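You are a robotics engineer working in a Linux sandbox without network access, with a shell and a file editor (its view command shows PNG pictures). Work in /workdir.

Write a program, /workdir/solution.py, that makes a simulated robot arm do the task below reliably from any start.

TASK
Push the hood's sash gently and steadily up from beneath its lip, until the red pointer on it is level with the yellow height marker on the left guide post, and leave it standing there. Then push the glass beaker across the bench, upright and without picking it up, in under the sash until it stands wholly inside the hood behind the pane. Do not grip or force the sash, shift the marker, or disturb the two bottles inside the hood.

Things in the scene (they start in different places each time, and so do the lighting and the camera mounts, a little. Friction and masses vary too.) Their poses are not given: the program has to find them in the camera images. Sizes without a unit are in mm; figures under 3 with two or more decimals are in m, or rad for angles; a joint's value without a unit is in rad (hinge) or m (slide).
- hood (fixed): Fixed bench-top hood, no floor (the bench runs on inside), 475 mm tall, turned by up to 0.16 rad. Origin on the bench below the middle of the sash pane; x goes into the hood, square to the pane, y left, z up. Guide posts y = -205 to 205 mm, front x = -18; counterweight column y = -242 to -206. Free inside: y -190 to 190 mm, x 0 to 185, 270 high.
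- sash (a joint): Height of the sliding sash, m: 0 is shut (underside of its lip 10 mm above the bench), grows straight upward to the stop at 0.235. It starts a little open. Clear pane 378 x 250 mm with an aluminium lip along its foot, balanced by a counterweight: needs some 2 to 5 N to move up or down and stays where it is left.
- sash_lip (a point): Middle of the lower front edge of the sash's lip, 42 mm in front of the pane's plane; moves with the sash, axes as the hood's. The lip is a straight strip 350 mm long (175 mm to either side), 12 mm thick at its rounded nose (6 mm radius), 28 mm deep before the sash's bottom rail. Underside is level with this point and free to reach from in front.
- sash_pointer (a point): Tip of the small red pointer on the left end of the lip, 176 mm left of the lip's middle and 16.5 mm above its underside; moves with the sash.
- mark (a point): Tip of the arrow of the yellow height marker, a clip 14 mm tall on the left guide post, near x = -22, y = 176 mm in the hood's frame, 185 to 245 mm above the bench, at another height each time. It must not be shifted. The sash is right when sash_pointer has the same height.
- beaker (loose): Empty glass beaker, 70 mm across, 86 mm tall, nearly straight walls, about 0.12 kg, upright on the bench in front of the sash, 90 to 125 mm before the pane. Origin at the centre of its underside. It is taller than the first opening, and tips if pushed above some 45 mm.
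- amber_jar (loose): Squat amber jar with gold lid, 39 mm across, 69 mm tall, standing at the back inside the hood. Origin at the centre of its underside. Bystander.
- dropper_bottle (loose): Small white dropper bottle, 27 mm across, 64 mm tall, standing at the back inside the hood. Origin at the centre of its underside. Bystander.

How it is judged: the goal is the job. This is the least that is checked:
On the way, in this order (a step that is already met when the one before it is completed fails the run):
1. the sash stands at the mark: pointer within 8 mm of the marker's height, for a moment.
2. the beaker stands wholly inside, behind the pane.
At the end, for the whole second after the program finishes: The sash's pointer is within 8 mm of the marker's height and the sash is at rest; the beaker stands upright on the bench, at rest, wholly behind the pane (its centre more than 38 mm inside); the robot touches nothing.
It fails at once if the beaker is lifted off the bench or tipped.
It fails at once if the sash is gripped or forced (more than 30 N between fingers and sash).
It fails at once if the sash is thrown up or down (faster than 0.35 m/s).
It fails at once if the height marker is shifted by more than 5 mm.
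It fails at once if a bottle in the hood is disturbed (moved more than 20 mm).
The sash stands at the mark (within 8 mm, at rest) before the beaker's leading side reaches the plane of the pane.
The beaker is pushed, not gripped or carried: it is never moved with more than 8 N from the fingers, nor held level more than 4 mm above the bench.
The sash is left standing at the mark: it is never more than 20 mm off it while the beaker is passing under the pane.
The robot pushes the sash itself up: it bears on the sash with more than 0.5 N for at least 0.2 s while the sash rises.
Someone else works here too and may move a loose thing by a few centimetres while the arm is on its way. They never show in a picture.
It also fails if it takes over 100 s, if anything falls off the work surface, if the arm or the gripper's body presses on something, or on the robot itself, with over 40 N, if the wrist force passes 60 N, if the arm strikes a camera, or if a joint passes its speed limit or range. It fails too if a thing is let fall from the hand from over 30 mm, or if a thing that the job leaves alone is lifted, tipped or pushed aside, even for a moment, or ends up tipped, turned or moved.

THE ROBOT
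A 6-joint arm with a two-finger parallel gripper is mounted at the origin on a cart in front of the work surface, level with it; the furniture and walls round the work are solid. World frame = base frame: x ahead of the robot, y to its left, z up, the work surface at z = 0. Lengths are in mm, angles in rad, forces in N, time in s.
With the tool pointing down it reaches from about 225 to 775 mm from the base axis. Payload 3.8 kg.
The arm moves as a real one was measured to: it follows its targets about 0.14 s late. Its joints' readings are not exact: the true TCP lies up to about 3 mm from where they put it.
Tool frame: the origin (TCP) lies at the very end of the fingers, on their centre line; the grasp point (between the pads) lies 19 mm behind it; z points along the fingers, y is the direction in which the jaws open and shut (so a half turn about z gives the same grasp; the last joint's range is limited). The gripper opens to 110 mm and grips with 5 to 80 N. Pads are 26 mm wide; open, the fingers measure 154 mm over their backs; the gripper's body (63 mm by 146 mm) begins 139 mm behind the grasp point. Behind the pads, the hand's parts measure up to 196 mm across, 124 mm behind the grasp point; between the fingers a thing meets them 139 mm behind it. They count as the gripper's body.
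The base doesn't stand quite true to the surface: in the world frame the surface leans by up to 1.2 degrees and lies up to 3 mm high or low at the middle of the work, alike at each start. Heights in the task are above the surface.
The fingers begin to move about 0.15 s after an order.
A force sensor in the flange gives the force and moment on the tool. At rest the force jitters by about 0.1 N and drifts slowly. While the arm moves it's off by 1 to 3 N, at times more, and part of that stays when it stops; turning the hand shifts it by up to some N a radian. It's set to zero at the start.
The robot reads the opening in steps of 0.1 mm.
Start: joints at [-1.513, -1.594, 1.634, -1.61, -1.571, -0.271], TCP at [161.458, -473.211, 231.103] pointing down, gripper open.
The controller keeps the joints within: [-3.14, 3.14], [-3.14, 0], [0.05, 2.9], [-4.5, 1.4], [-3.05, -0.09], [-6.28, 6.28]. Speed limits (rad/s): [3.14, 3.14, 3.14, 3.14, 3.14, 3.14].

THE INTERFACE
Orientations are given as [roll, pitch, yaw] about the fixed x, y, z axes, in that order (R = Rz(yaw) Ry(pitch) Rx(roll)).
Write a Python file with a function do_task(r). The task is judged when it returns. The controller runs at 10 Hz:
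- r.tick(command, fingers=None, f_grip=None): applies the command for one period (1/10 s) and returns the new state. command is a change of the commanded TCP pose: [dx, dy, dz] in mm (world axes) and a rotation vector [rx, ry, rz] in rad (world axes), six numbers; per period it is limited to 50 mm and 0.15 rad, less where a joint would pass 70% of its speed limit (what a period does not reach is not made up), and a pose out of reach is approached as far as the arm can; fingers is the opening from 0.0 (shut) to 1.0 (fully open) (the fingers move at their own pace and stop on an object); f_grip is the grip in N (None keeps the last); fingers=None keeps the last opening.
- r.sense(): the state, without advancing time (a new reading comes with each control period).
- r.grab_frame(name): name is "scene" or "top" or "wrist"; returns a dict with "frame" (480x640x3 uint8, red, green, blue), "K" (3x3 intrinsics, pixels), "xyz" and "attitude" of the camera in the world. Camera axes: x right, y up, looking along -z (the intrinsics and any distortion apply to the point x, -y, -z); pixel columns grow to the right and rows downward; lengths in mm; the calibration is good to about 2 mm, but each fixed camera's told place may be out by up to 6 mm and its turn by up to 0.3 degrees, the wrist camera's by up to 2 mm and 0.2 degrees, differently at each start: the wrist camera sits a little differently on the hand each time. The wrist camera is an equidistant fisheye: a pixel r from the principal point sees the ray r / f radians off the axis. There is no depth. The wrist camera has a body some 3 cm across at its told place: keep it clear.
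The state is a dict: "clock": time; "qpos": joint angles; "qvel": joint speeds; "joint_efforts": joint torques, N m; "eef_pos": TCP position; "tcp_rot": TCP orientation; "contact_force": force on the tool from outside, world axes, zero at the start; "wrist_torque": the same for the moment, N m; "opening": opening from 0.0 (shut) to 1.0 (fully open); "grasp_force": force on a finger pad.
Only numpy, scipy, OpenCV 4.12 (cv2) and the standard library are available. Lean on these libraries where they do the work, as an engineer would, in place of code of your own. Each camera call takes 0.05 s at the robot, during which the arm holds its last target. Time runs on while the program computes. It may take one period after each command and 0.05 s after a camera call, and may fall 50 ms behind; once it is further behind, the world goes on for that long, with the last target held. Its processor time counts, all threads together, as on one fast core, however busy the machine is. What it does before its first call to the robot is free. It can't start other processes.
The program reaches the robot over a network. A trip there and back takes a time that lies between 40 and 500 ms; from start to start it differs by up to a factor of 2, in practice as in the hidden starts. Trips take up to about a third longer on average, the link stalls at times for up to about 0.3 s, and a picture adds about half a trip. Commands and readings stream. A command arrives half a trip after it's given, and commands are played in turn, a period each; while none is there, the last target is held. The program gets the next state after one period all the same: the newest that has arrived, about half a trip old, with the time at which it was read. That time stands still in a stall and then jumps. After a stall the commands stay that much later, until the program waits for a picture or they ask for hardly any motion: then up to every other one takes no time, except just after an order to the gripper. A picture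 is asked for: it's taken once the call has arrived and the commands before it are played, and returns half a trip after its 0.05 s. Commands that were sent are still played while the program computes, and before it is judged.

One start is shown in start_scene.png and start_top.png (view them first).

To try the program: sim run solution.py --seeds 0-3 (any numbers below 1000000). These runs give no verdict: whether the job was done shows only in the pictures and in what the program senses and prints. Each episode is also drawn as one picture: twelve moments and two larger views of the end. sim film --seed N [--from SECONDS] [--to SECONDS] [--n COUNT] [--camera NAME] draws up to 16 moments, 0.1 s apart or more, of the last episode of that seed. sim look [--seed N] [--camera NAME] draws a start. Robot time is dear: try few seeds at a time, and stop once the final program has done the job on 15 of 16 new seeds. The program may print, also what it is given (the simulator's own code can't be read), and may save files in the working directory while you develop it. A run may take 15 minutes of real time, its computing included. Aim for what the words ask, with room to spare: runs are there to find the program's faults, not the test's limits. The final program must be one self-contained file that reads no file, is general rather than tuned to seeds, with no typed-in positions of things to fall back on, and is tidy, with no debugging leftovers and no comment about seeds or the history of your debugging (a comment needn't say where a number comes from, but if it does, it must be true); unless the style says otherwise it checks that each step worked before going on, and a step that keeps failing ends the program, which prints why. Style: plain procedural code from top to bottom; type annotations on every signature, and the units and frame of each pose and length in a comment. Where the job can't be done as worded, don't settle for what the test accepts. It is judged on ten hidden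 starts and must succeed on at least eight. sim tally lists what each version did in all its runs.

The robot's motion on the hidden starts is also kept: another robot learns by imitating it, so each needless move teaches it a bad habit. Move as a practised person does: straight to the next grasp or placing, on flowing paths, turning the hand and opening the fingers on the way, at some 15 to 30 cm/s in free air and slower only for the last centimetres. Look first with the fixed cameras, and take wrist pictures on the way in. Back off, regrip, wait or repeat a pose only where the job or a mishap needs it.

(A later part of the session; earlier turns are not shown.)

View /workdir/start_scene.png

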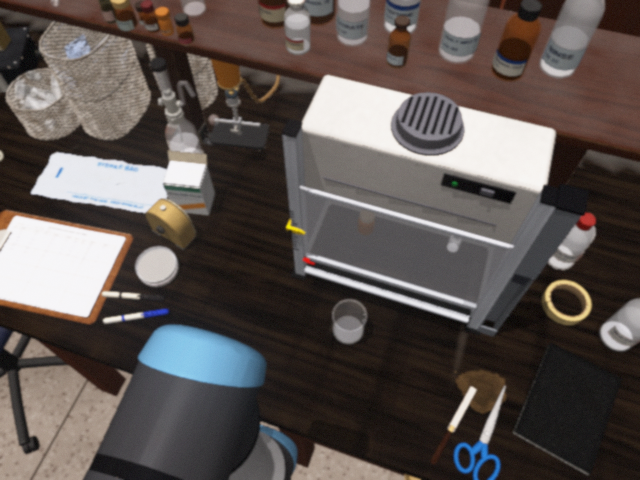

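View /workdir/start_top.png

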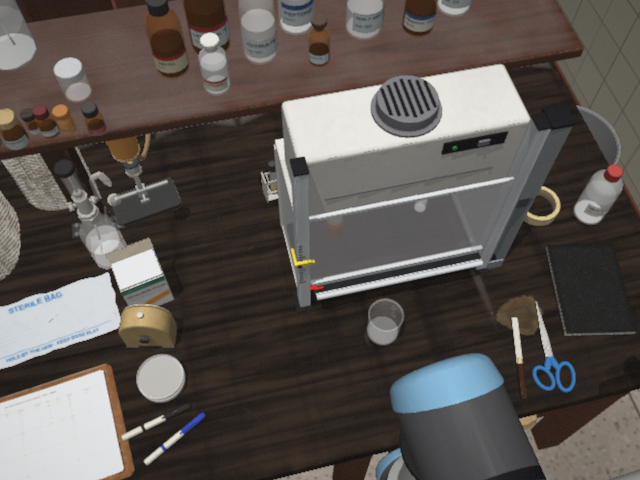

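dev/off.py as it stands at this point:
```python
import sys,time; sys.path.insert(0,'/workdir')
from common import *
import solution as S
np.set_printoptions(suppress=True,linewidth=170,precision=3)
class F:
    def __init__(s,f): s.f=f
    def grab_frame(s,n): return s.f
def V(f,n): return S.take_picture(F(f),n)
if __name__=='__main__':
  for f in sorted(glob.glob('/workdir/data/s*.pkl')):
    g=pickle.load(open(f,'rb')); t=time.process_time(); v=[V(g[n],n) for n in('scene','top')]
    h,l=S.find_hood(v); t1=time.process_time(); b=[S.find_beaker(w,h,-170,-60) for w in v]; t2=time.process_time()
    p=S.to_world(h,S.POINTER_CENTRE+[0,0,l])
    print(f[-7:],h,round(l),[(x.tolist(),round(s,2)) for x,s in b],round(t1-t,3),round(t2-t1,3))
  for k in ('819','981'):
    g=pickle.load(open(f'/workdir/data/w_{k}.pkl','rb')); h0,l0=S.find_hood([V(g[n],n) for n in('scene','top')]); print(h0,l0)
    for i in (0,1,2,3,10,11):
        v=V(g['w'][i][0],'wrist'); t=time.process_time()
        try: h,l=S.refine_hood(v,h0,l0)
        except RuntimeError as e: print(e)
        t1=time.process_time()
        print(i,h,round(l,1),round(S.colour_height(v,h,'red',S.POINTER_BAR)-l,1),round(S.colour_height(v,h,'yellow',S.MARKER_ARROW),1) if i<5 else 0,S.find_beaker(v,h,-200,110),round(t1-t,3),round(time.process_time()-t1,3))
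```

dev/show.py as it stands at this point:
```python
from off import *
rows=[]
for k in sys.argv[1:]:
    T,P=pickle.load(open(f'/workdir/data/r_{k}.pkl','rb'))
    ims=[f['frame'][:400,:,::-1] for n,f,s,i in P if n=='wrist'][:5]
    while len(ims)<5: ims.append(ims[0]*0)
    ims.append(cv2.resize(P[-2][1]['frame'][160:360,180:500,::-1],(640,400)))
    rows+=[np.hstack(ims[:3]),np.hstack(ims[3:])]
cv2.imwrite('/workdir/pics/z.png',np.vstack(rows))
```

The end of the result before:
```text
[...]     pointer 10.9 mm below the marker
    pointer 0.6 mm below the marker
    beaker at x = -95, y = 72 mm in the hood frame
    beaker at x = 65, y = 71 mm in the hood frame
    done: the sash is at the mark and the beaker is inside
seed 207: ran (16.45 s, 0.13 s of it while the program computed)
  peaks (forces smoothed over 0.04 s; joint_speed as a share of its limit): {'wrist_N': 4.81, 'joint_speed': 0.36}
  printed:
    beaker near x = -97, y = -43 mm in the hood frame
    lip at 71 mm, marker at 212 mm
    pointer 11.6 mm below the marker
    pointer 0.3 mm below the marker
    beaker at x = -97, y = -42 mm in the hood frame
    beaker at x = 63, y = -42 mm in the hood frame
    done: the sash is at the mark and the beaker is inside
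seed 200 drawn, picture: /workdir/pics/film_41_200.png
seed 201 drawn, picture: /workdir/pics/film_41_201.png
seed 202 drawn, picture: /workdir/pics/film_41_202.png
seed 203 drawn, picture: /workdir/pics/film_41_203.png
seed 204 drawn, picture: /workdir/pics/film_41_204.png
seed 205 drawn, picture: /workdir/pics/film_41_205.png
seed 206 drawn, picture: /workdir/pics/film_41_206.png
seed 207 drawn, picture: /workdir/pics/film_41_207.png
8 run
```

```bash
cd /workdir/dev; cat > d.py <<'E'
from off import *
for k in ('690_1636','772_1840','996_1562'):
    T,P=pickle.load(open(f'/workdir/data/old/r_{k}.pkl','rb')); v=[V(fr,n) for n,fr,s,i in P[:3]]
    h,l,m,b=S.read_sash(v[2],*S.read_scene(*v[:2]))
    for d in (25,30,35,40,50):
        try: h1,l1=S.refine_hood(v[2],np.r_[h[:2]+[-.5*d,0],0,0,0,h[5]+.01],l+d); print(k,d,h1-h,round(l1-l,1))
        except RuntimeError: print(k,d,'X')
E
python3 d.py; cat > ends.py <<'E'
import cv2,sys,numpy as np
ims=[]
for f in sys.argv[1:]:
    a=cv2.imread(f); im=np.hstack([a[675:975,60:540],cv2.resize(a[770:970,780:1100],(480,300),interpolation=cv2.INTER_CUBIC)]).copy()
    cv2.putText(im,f[-7:-4],(5,290),0,.8,(0,255,255),2); ims.append(im)
cv2.imwrite('/workdir/pics/z.png',np.vstack([np.hstack(ims[i:i+2]) for i in range(0,len(ims),2)]))
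E
python3 ends.py ../pics/film_41_20*.png
```

View /workdir/pics/z.png

```text
690_1636 25 [-0.011 -0.04  -0.106 -0.001 -0.001 -0.   ] 0.3
690_1636 30 [-0.051 -0.006  0.089 -0.     0.    -0.   ] -0.1
690_1636 35 [-0.103 -0.01   0.18  -0.     0.001 -0.   ] -0.1
690_1636 40 [ -5.918 -45.728  -0.887   0.001  -0.077  -0.002] 49.7
690_1636 50 [ -5.81  -45.279  -1.041   0.002  -0.077  -0.001] 49.6
772_1840 25 [ 0.019 -0.046 -0.087  0.001 -0.001  0.   ] 0.1
772_1840 30 [-0.036 -0.013  0.062  0.001  0.     0.001] -0.1
772_1840 35 [-0.094  0.051  0.142  0.     0.001  0.   ] -0.1
772_1840 40 [-0.047  0.145  0.121  0.001  0.     0.   ] -0.1
772_1840 50 [ -7.967 -49.727  -0.151   0.002  -0.003   0.001] 2.1
996_1562 25 [ 0.066  0.006 -0.128  0.    -0.001  0.   ] 0.1
996_1562 30 [ 0.018 -0.02  -0.029 -0.    -0.    -0.   ] 0.0
996_1562 35 [-0.067  0.081  0.046  0.001  0.     0.001] 0.1
996_1562 40 [-0.028  0.06  -0.007  0.    -0.     0.   ] 0.1
996_1562 50 [ -4.238 -48.659  -0.832   0.004  -0.012   0.003] 6.2
```

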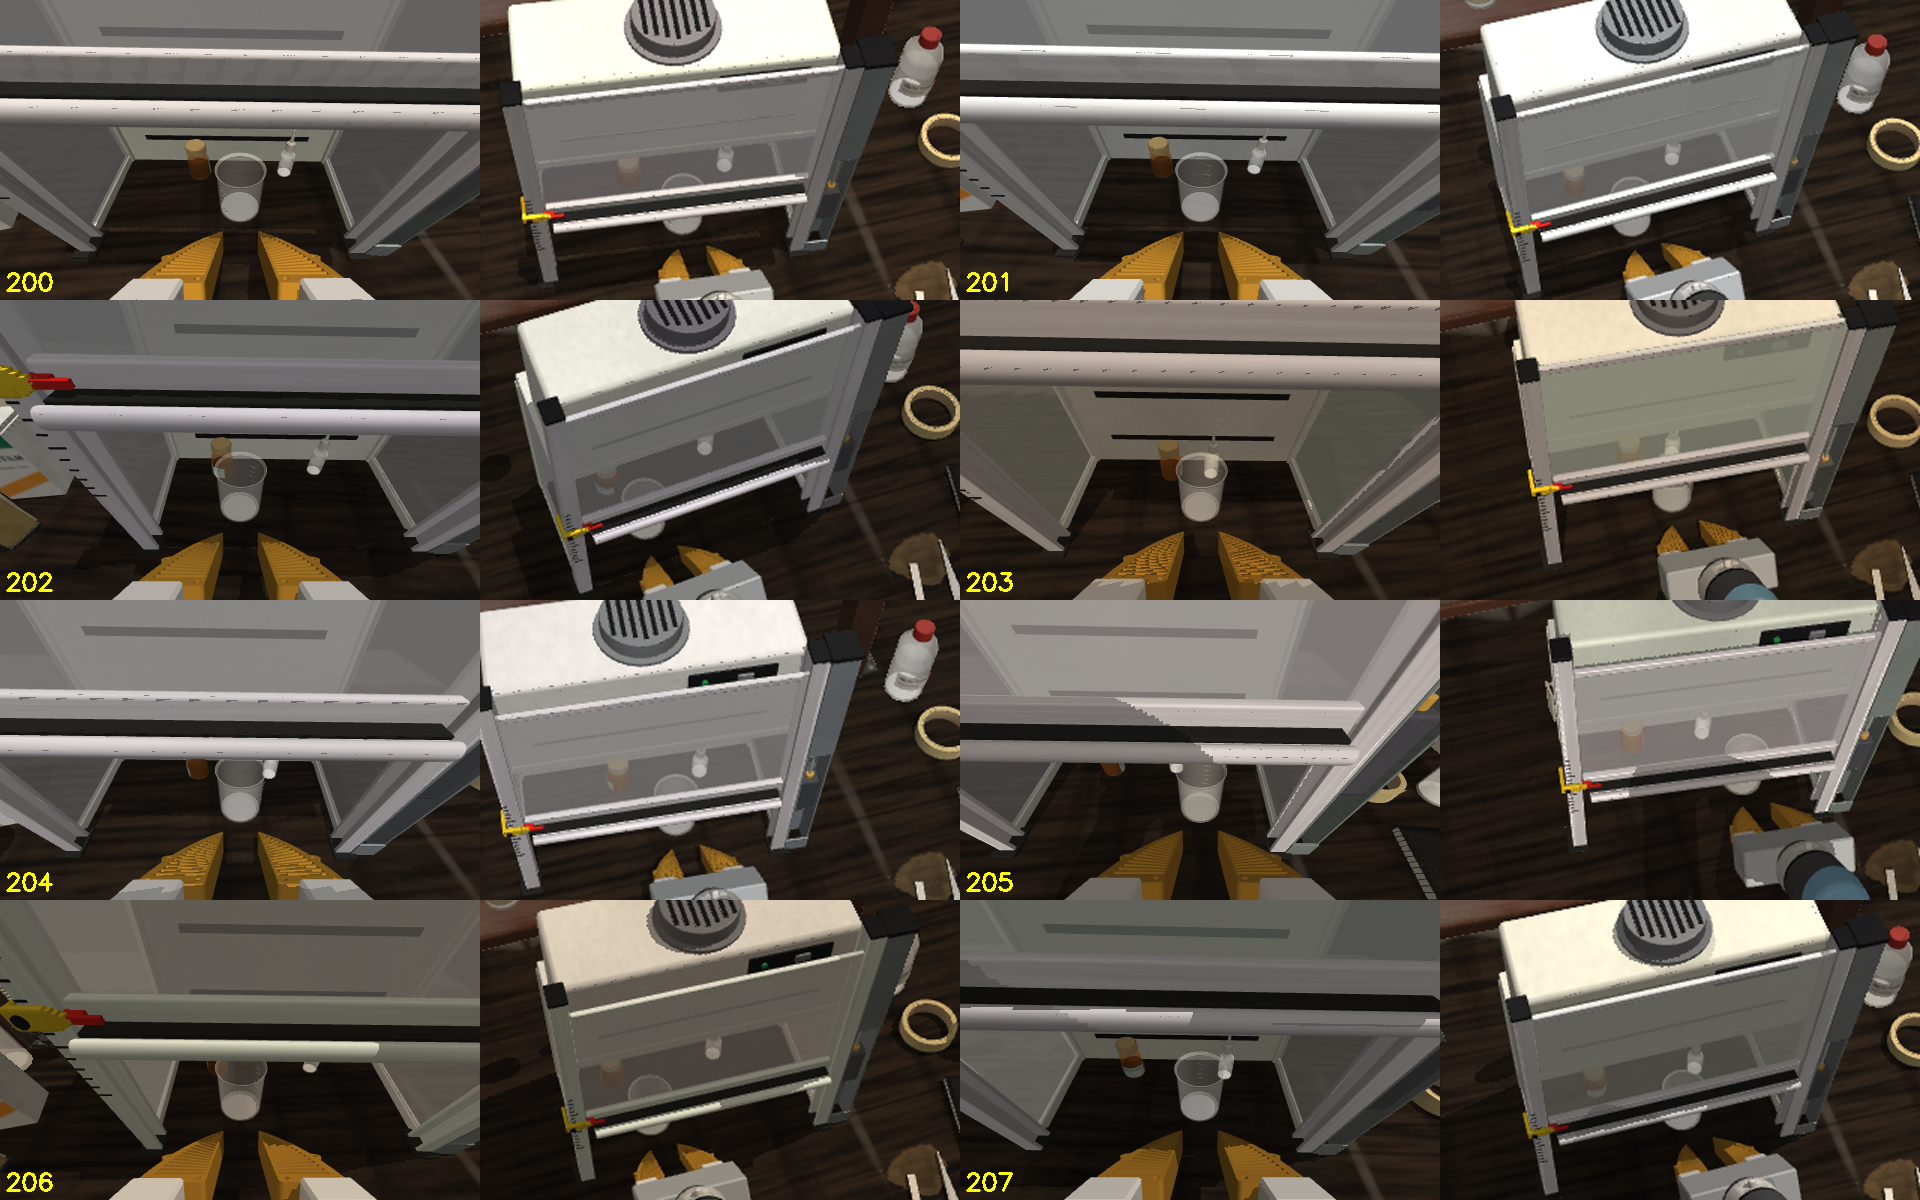

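```bash
cd /workdir; md5sum solution.py; sim run solution.py --seeds 208-215; cd dev; python3 ends.py $(ls ../pics/film_*_20[89].png ../pics/film_*_21[0-5].png); cd ..; sim tally
```

View /workdir/pics/z.png

```text
e01a30150c333efbeb068b8b3505b237  solution.py
seed 208: ran (16.25 s, 0.12 s of it while the program computed)
  peaks (forces smoothed over 0.04 s; joint_speed as a share of its limit): {'wrist_N': 4.27, 'joint_speed': 0.3}
  printed:
    beaker near x = -96, y = 91 mm in the hood frame
    lip at 75 mm, marker at 232 mm
    pointer 10.7 mm below the marker
    pointer 0.5 mm below the marker
    beaker at x = -95, y = 89 mm in the hood frame
    beaker at x = 63, y = 87 mm in the hood frame
    done: the sash is at the mark and the beaker is inside
seed 209: ran (16.7 s, 0.12 s of it while the program computed)
  peaks (forces smoothed over 0.04 s; joint_speed as a share of its limit): {'wrist_N': 4.14, 'joint_speed': 0.34}
  printed:
    beaker near x = -99, y = 42 mm in the hood frame
    lip at 53 mm, marker at 229 mm
    pointer 10.8 mm below the marker
    pointer 0.4 mm below the marker
    beaker at x = -97, y = 42 mm in the hood frame
    beaker at x = 62, y = 42 mm in the hood frame
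    done: the sash is at the mark and the beaker is inside
seed 210: ran (17.33 s, 0.09 s of it while the program computed)
  peaks (forces smoothed over 0.04 s; joint_speed as a share of its limit): {'wrist_N': 3.52, 'joint_speed': 0.32}
  printed:
    beaker near x = -111, y = -7 mm in the hood frame
    lip at 50 mm, marker at 218 mm
    pointer 13.3 mm below the marker
    pointer 0.5 mm below the marker
    beaker at x = -113, y = -8 mm in the hood frame
    beaker at x = 59, y = -9 mm in the hood frame
    done: the sash is at the mark and the beaker is inside
seed 211: ran (17.17 s, 0.08 s of it while the program computed)
  peaks (forces smoothed over 0.04 s; joint_speed as a share of its limit): {'wrist_N': 9.05, 'joint_speed': 0.26}
  printed:
    beaker near x = -92, y = 15 mm in the hood frame
    lip at 57 mm, marker at 242 mm
    pointer 9.4 mm below the marker
    pointer 2.4 mm below the marker
    beaker at x = -93, y = 13 mm in the hood frame
    beaker at x = 62, y = 12 mm in the hood frame
    done: the sash is at the mark and the beaker is inside
seed 212: ran (16.57 s, 0.07 s of it while the program computed)
  peaks (forces smoothed over 0.04 s; joint_speed as a share of its limit): {'wrist_N': 6.97, 'joint_speed': 0.26}
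  printed:
    beaker near x = -92, y = 28 mm in the hood frame
    lip at 53 mm, marker at 192 mm
    pointer 15.1 mm below the marker
    pointer 1.7 mm below the marker
    beaker at x = -90, y = 28 mm in the hood frame
    beaker at x = 60, y = 29 mm in the hood frame
    done: the sash is at the mark and the beaker is inside
seed 213: ran (16.74 s, 0.12 s of it while the program computed)
  peaks (forces smoothed over 0.04 s; joint_speed as a share of its limit): {'wrist_N': 4.72, 'joint_speed': 0.31}
  printed:
    beaker near x = -100, y = -82 mm in the hood frame
    lip at 60 mm, marker at 233 mm
    pointer 13.5 mm below the marker
    pointer 0.1 mm below the marker
    beaker at x = -97, y = -82 mm in the hood frame
    beaker at x = 64, y = -82 mm in the hood frame
    done: the sash is at the mark and the beaker is inside
seed 214: ran (16.87 s, 0.12 s of it while the program computed)
  peaks (forces smoothed over 0.04 s; joint_speed as a share of its limit): {'wrist_N': 6.66, 'joint_speed': 0.37}
  printed:
    beaker near x = -98, y = -95 mm in the hood frame
    lip at 62 mm, marker at 233 mm
    pointer 13.1 mm below the marker
    pointer -0.3 mm below the marker
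    beaker at x = -93, y = -95 mm in the hood frame
    beaker at x = 61, y = -97 mm in the hood frame
    done: the sash is at the mark and the beaker is inside
seed 215: ran (16.49 s, 0.08 s of it while the program computed)
  peaks (forces smoothed over 0.04 s; joint_speed as a share of its limit): {'wrist_N': 6.18, 'joint_speed': 0.23}
  printed:
    beaker near x = -108, y = 17 mm in the hood frame
    lip at 63 mm, marker at 188 mm
    pointer 12.0 mm below the marker
    pointer 1.5 mm below the marker
    beaker at x = -109, y = 17 mm in the hood frame
    beaker at x = 61, y = 18 mm in the hood frame
    done: the sash is at the mark and the beaker is inside
seed 208 drawn, picture: /workdir/pics/film_49_208.png
seed 209 drawn, picture: /workdir/pics/film_49_209.png
seed 210 drawn, picture: /workdir/pics/film_49_210.png
seed 211 drawn, picture: /workdir/pics/film_49_211.png
seed 212 drawn, picture: /workdir/pics/film_49_212.png
seed 213 drawn, picture: /workdir/pics/film_49_213.png
seed 214 drawn, picture: /workdir/pics/film_49_214.png
seed 215 drawn, picture: /workdir/pics/film_49_215.png
8 run
version 1, dev/grab.py: 2 runs, on seeds 0-1; peak wrist force 0 N, highest fall 0 mm, largest shift of a thing to be left alone 1 mm
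version 2, dev/grab.py: 10 runs, on seeds 2-11; peak wrist force 0 N, highest fall 0 mm, largest shift of a thing to be left alone 1 mm
version 3, dev/survey.py: 2 runs, on seeds 0-1; peak wrist force 1 N, highest fall 0 mm, largest shift of a thing to be left alone 0 mm
version 4, dev/logged.py: 9 runs, on seeds 0-7,103; peak wrist force 6 N, highest fall 0 mm, largest shift of a thing to be left alone 0 mm
version 5, dev/f1.py: 1 runs, on seeds 9; peak wrist force 4 N, highest fall 0 mm, largest shift of a thing to be left alone 0 mm
version 6, dev/f2.py: 1 runs, on seeds 8; peak wrist force 4 N, highest fall 0 mm, largest shift of a thing to be left alone 0 mm
version 7, solution.py: 8 runs, on seeds 100-107; peak wrist force 6 N, highest fall 0 mm, largest shift of a thing to be left alone 1 mm
version 8, solution.py as it stands: 16 runs, on seeds 200-215; peak wrist force 9 N, highest fall 0 mm, largest shift of a thing to be left alone 0 mm
```

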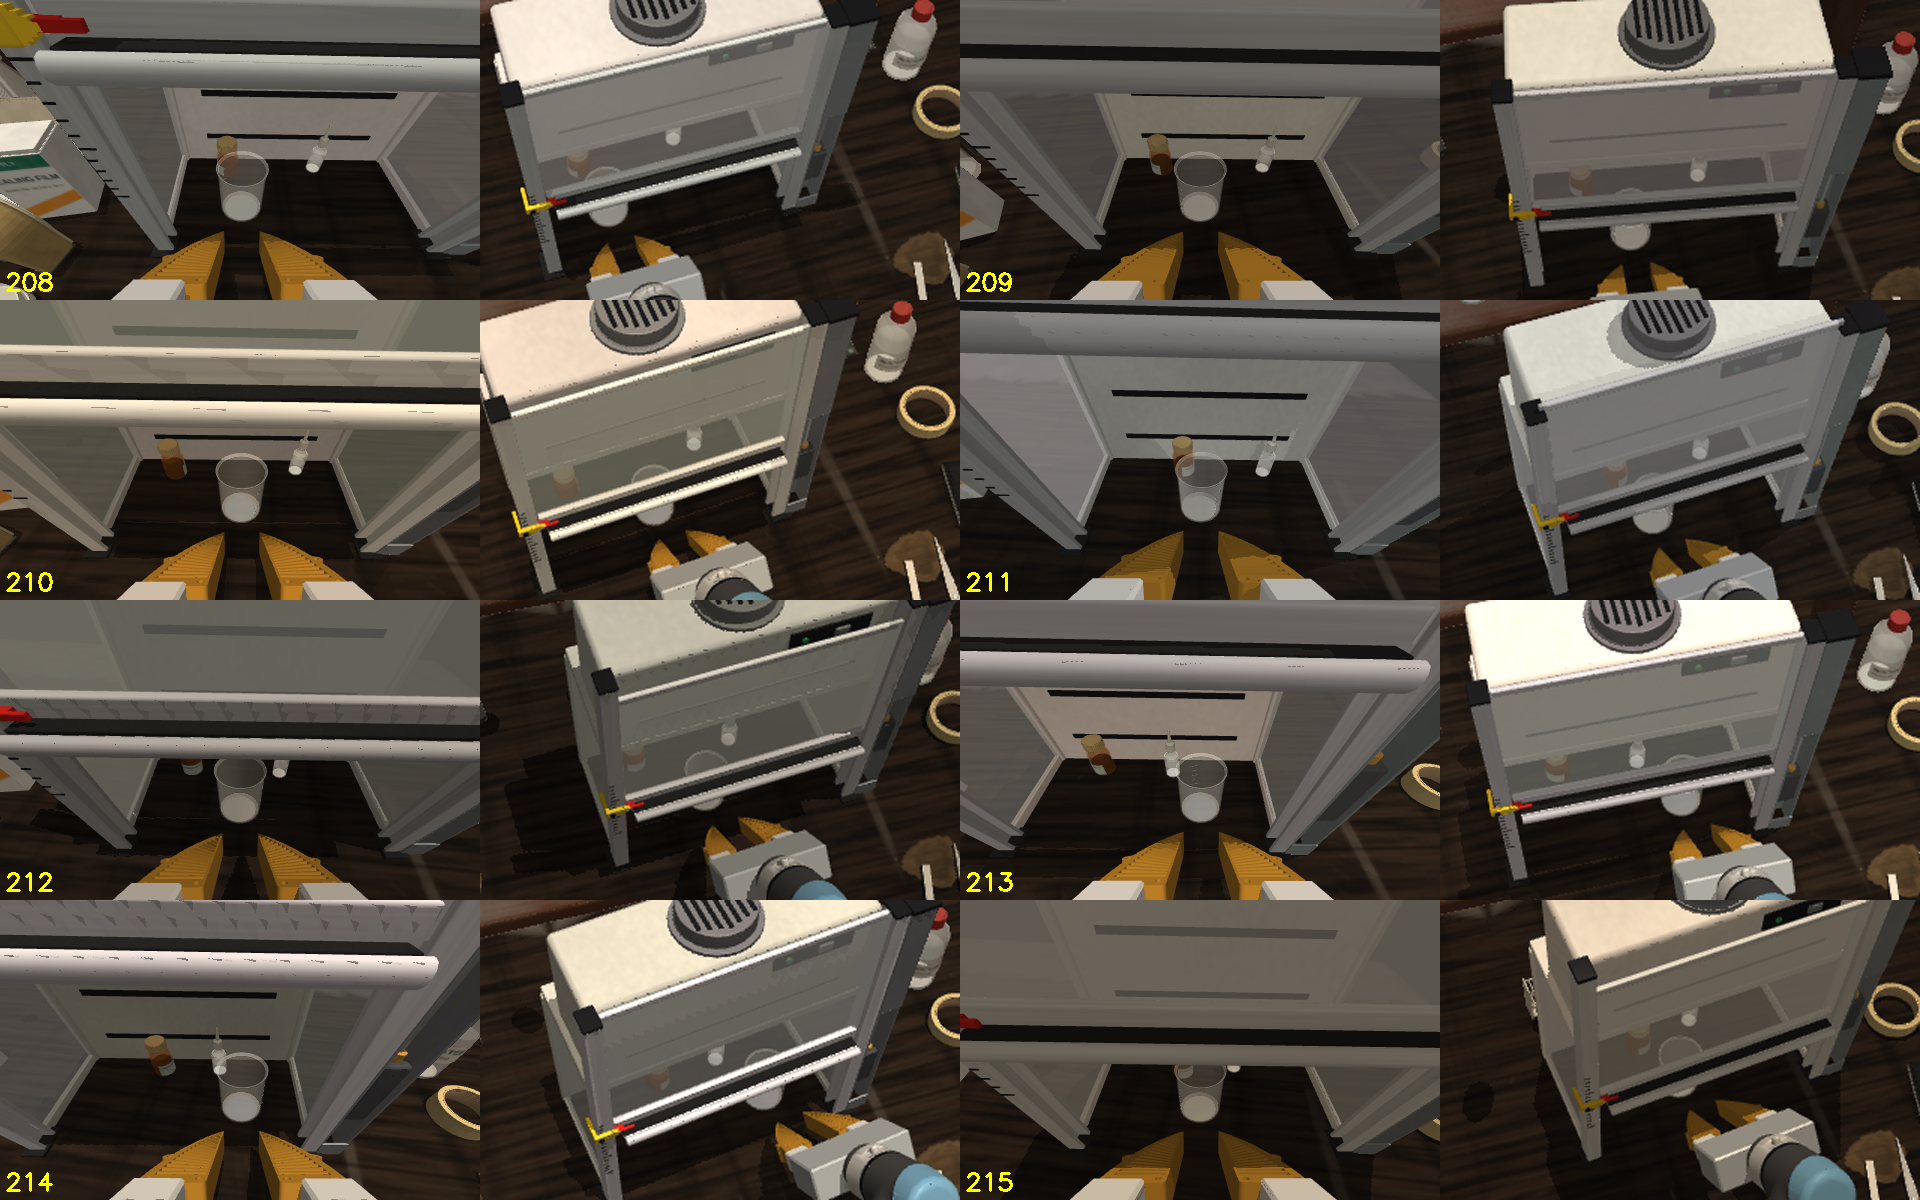

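```bash
cd /workdir; sim film --seed 211 --from 3.5 --to 11 --n 16 --camera top; sim film --seed 211 --from 3.5 --to 11 --n 16 --camera wrist; ls -t pics | head -3
```

```text
picture: /workdir/pics/part_1_211.png
picture: /workdir/pics/part_2_211.png
part_2_211.png
part_1_211.png
z.png
```

View /workdir/pics/part_1_211.png

View /workdir/pics/part_2_211.png

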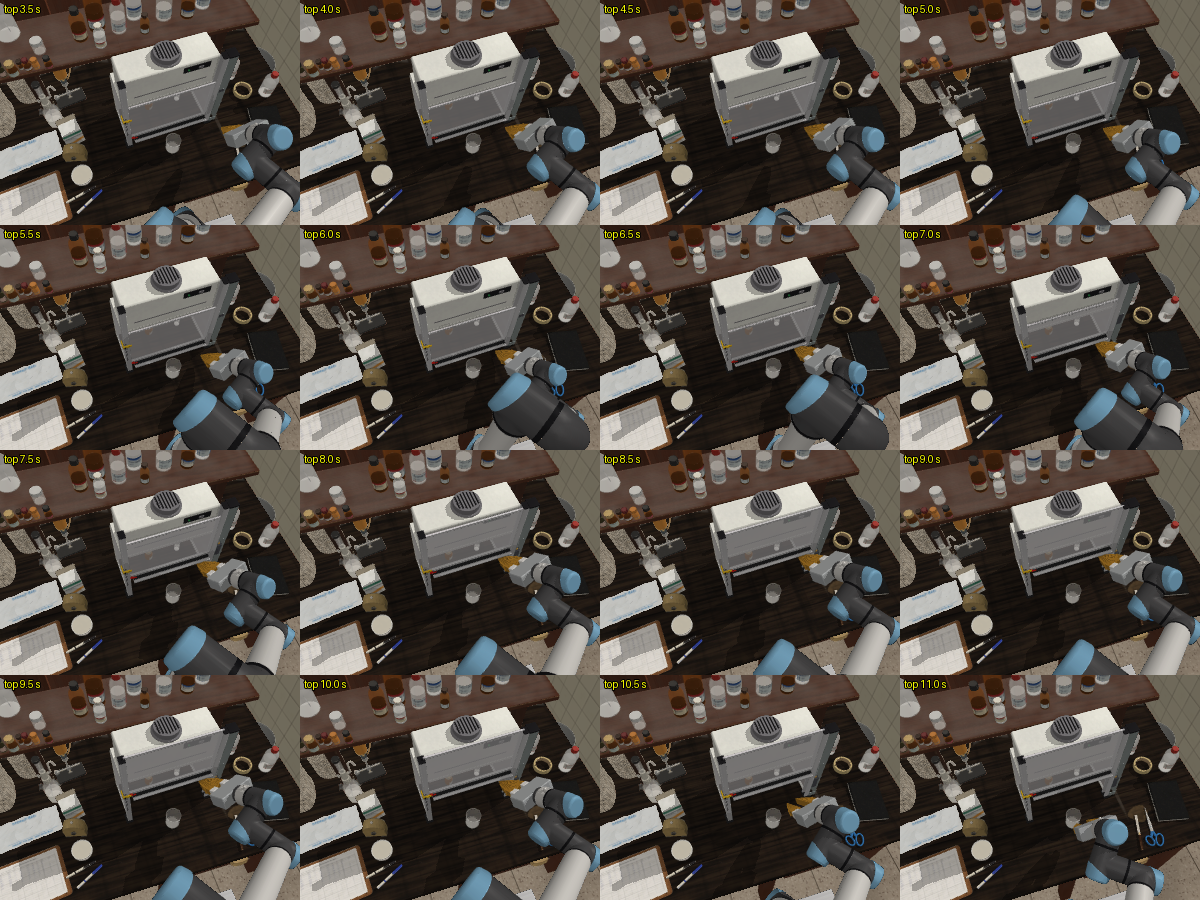

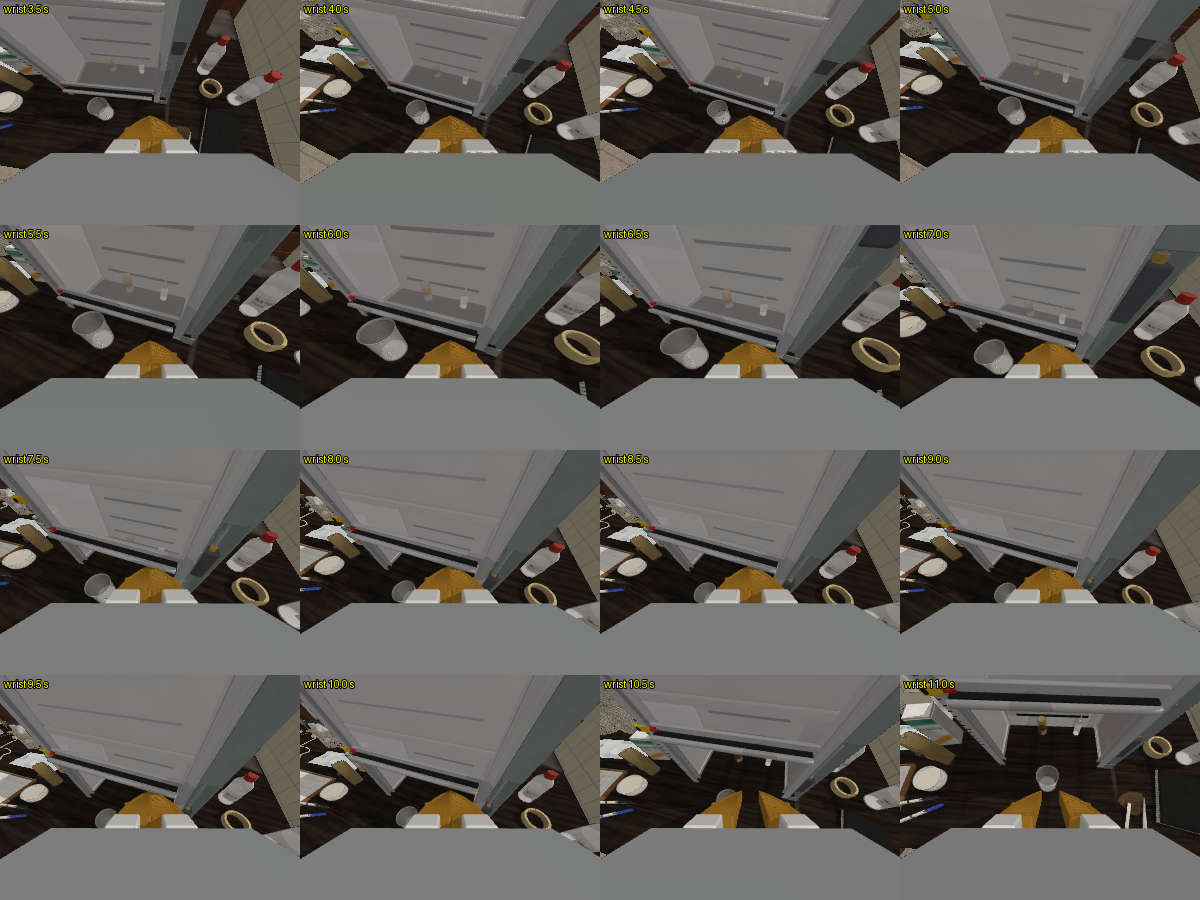

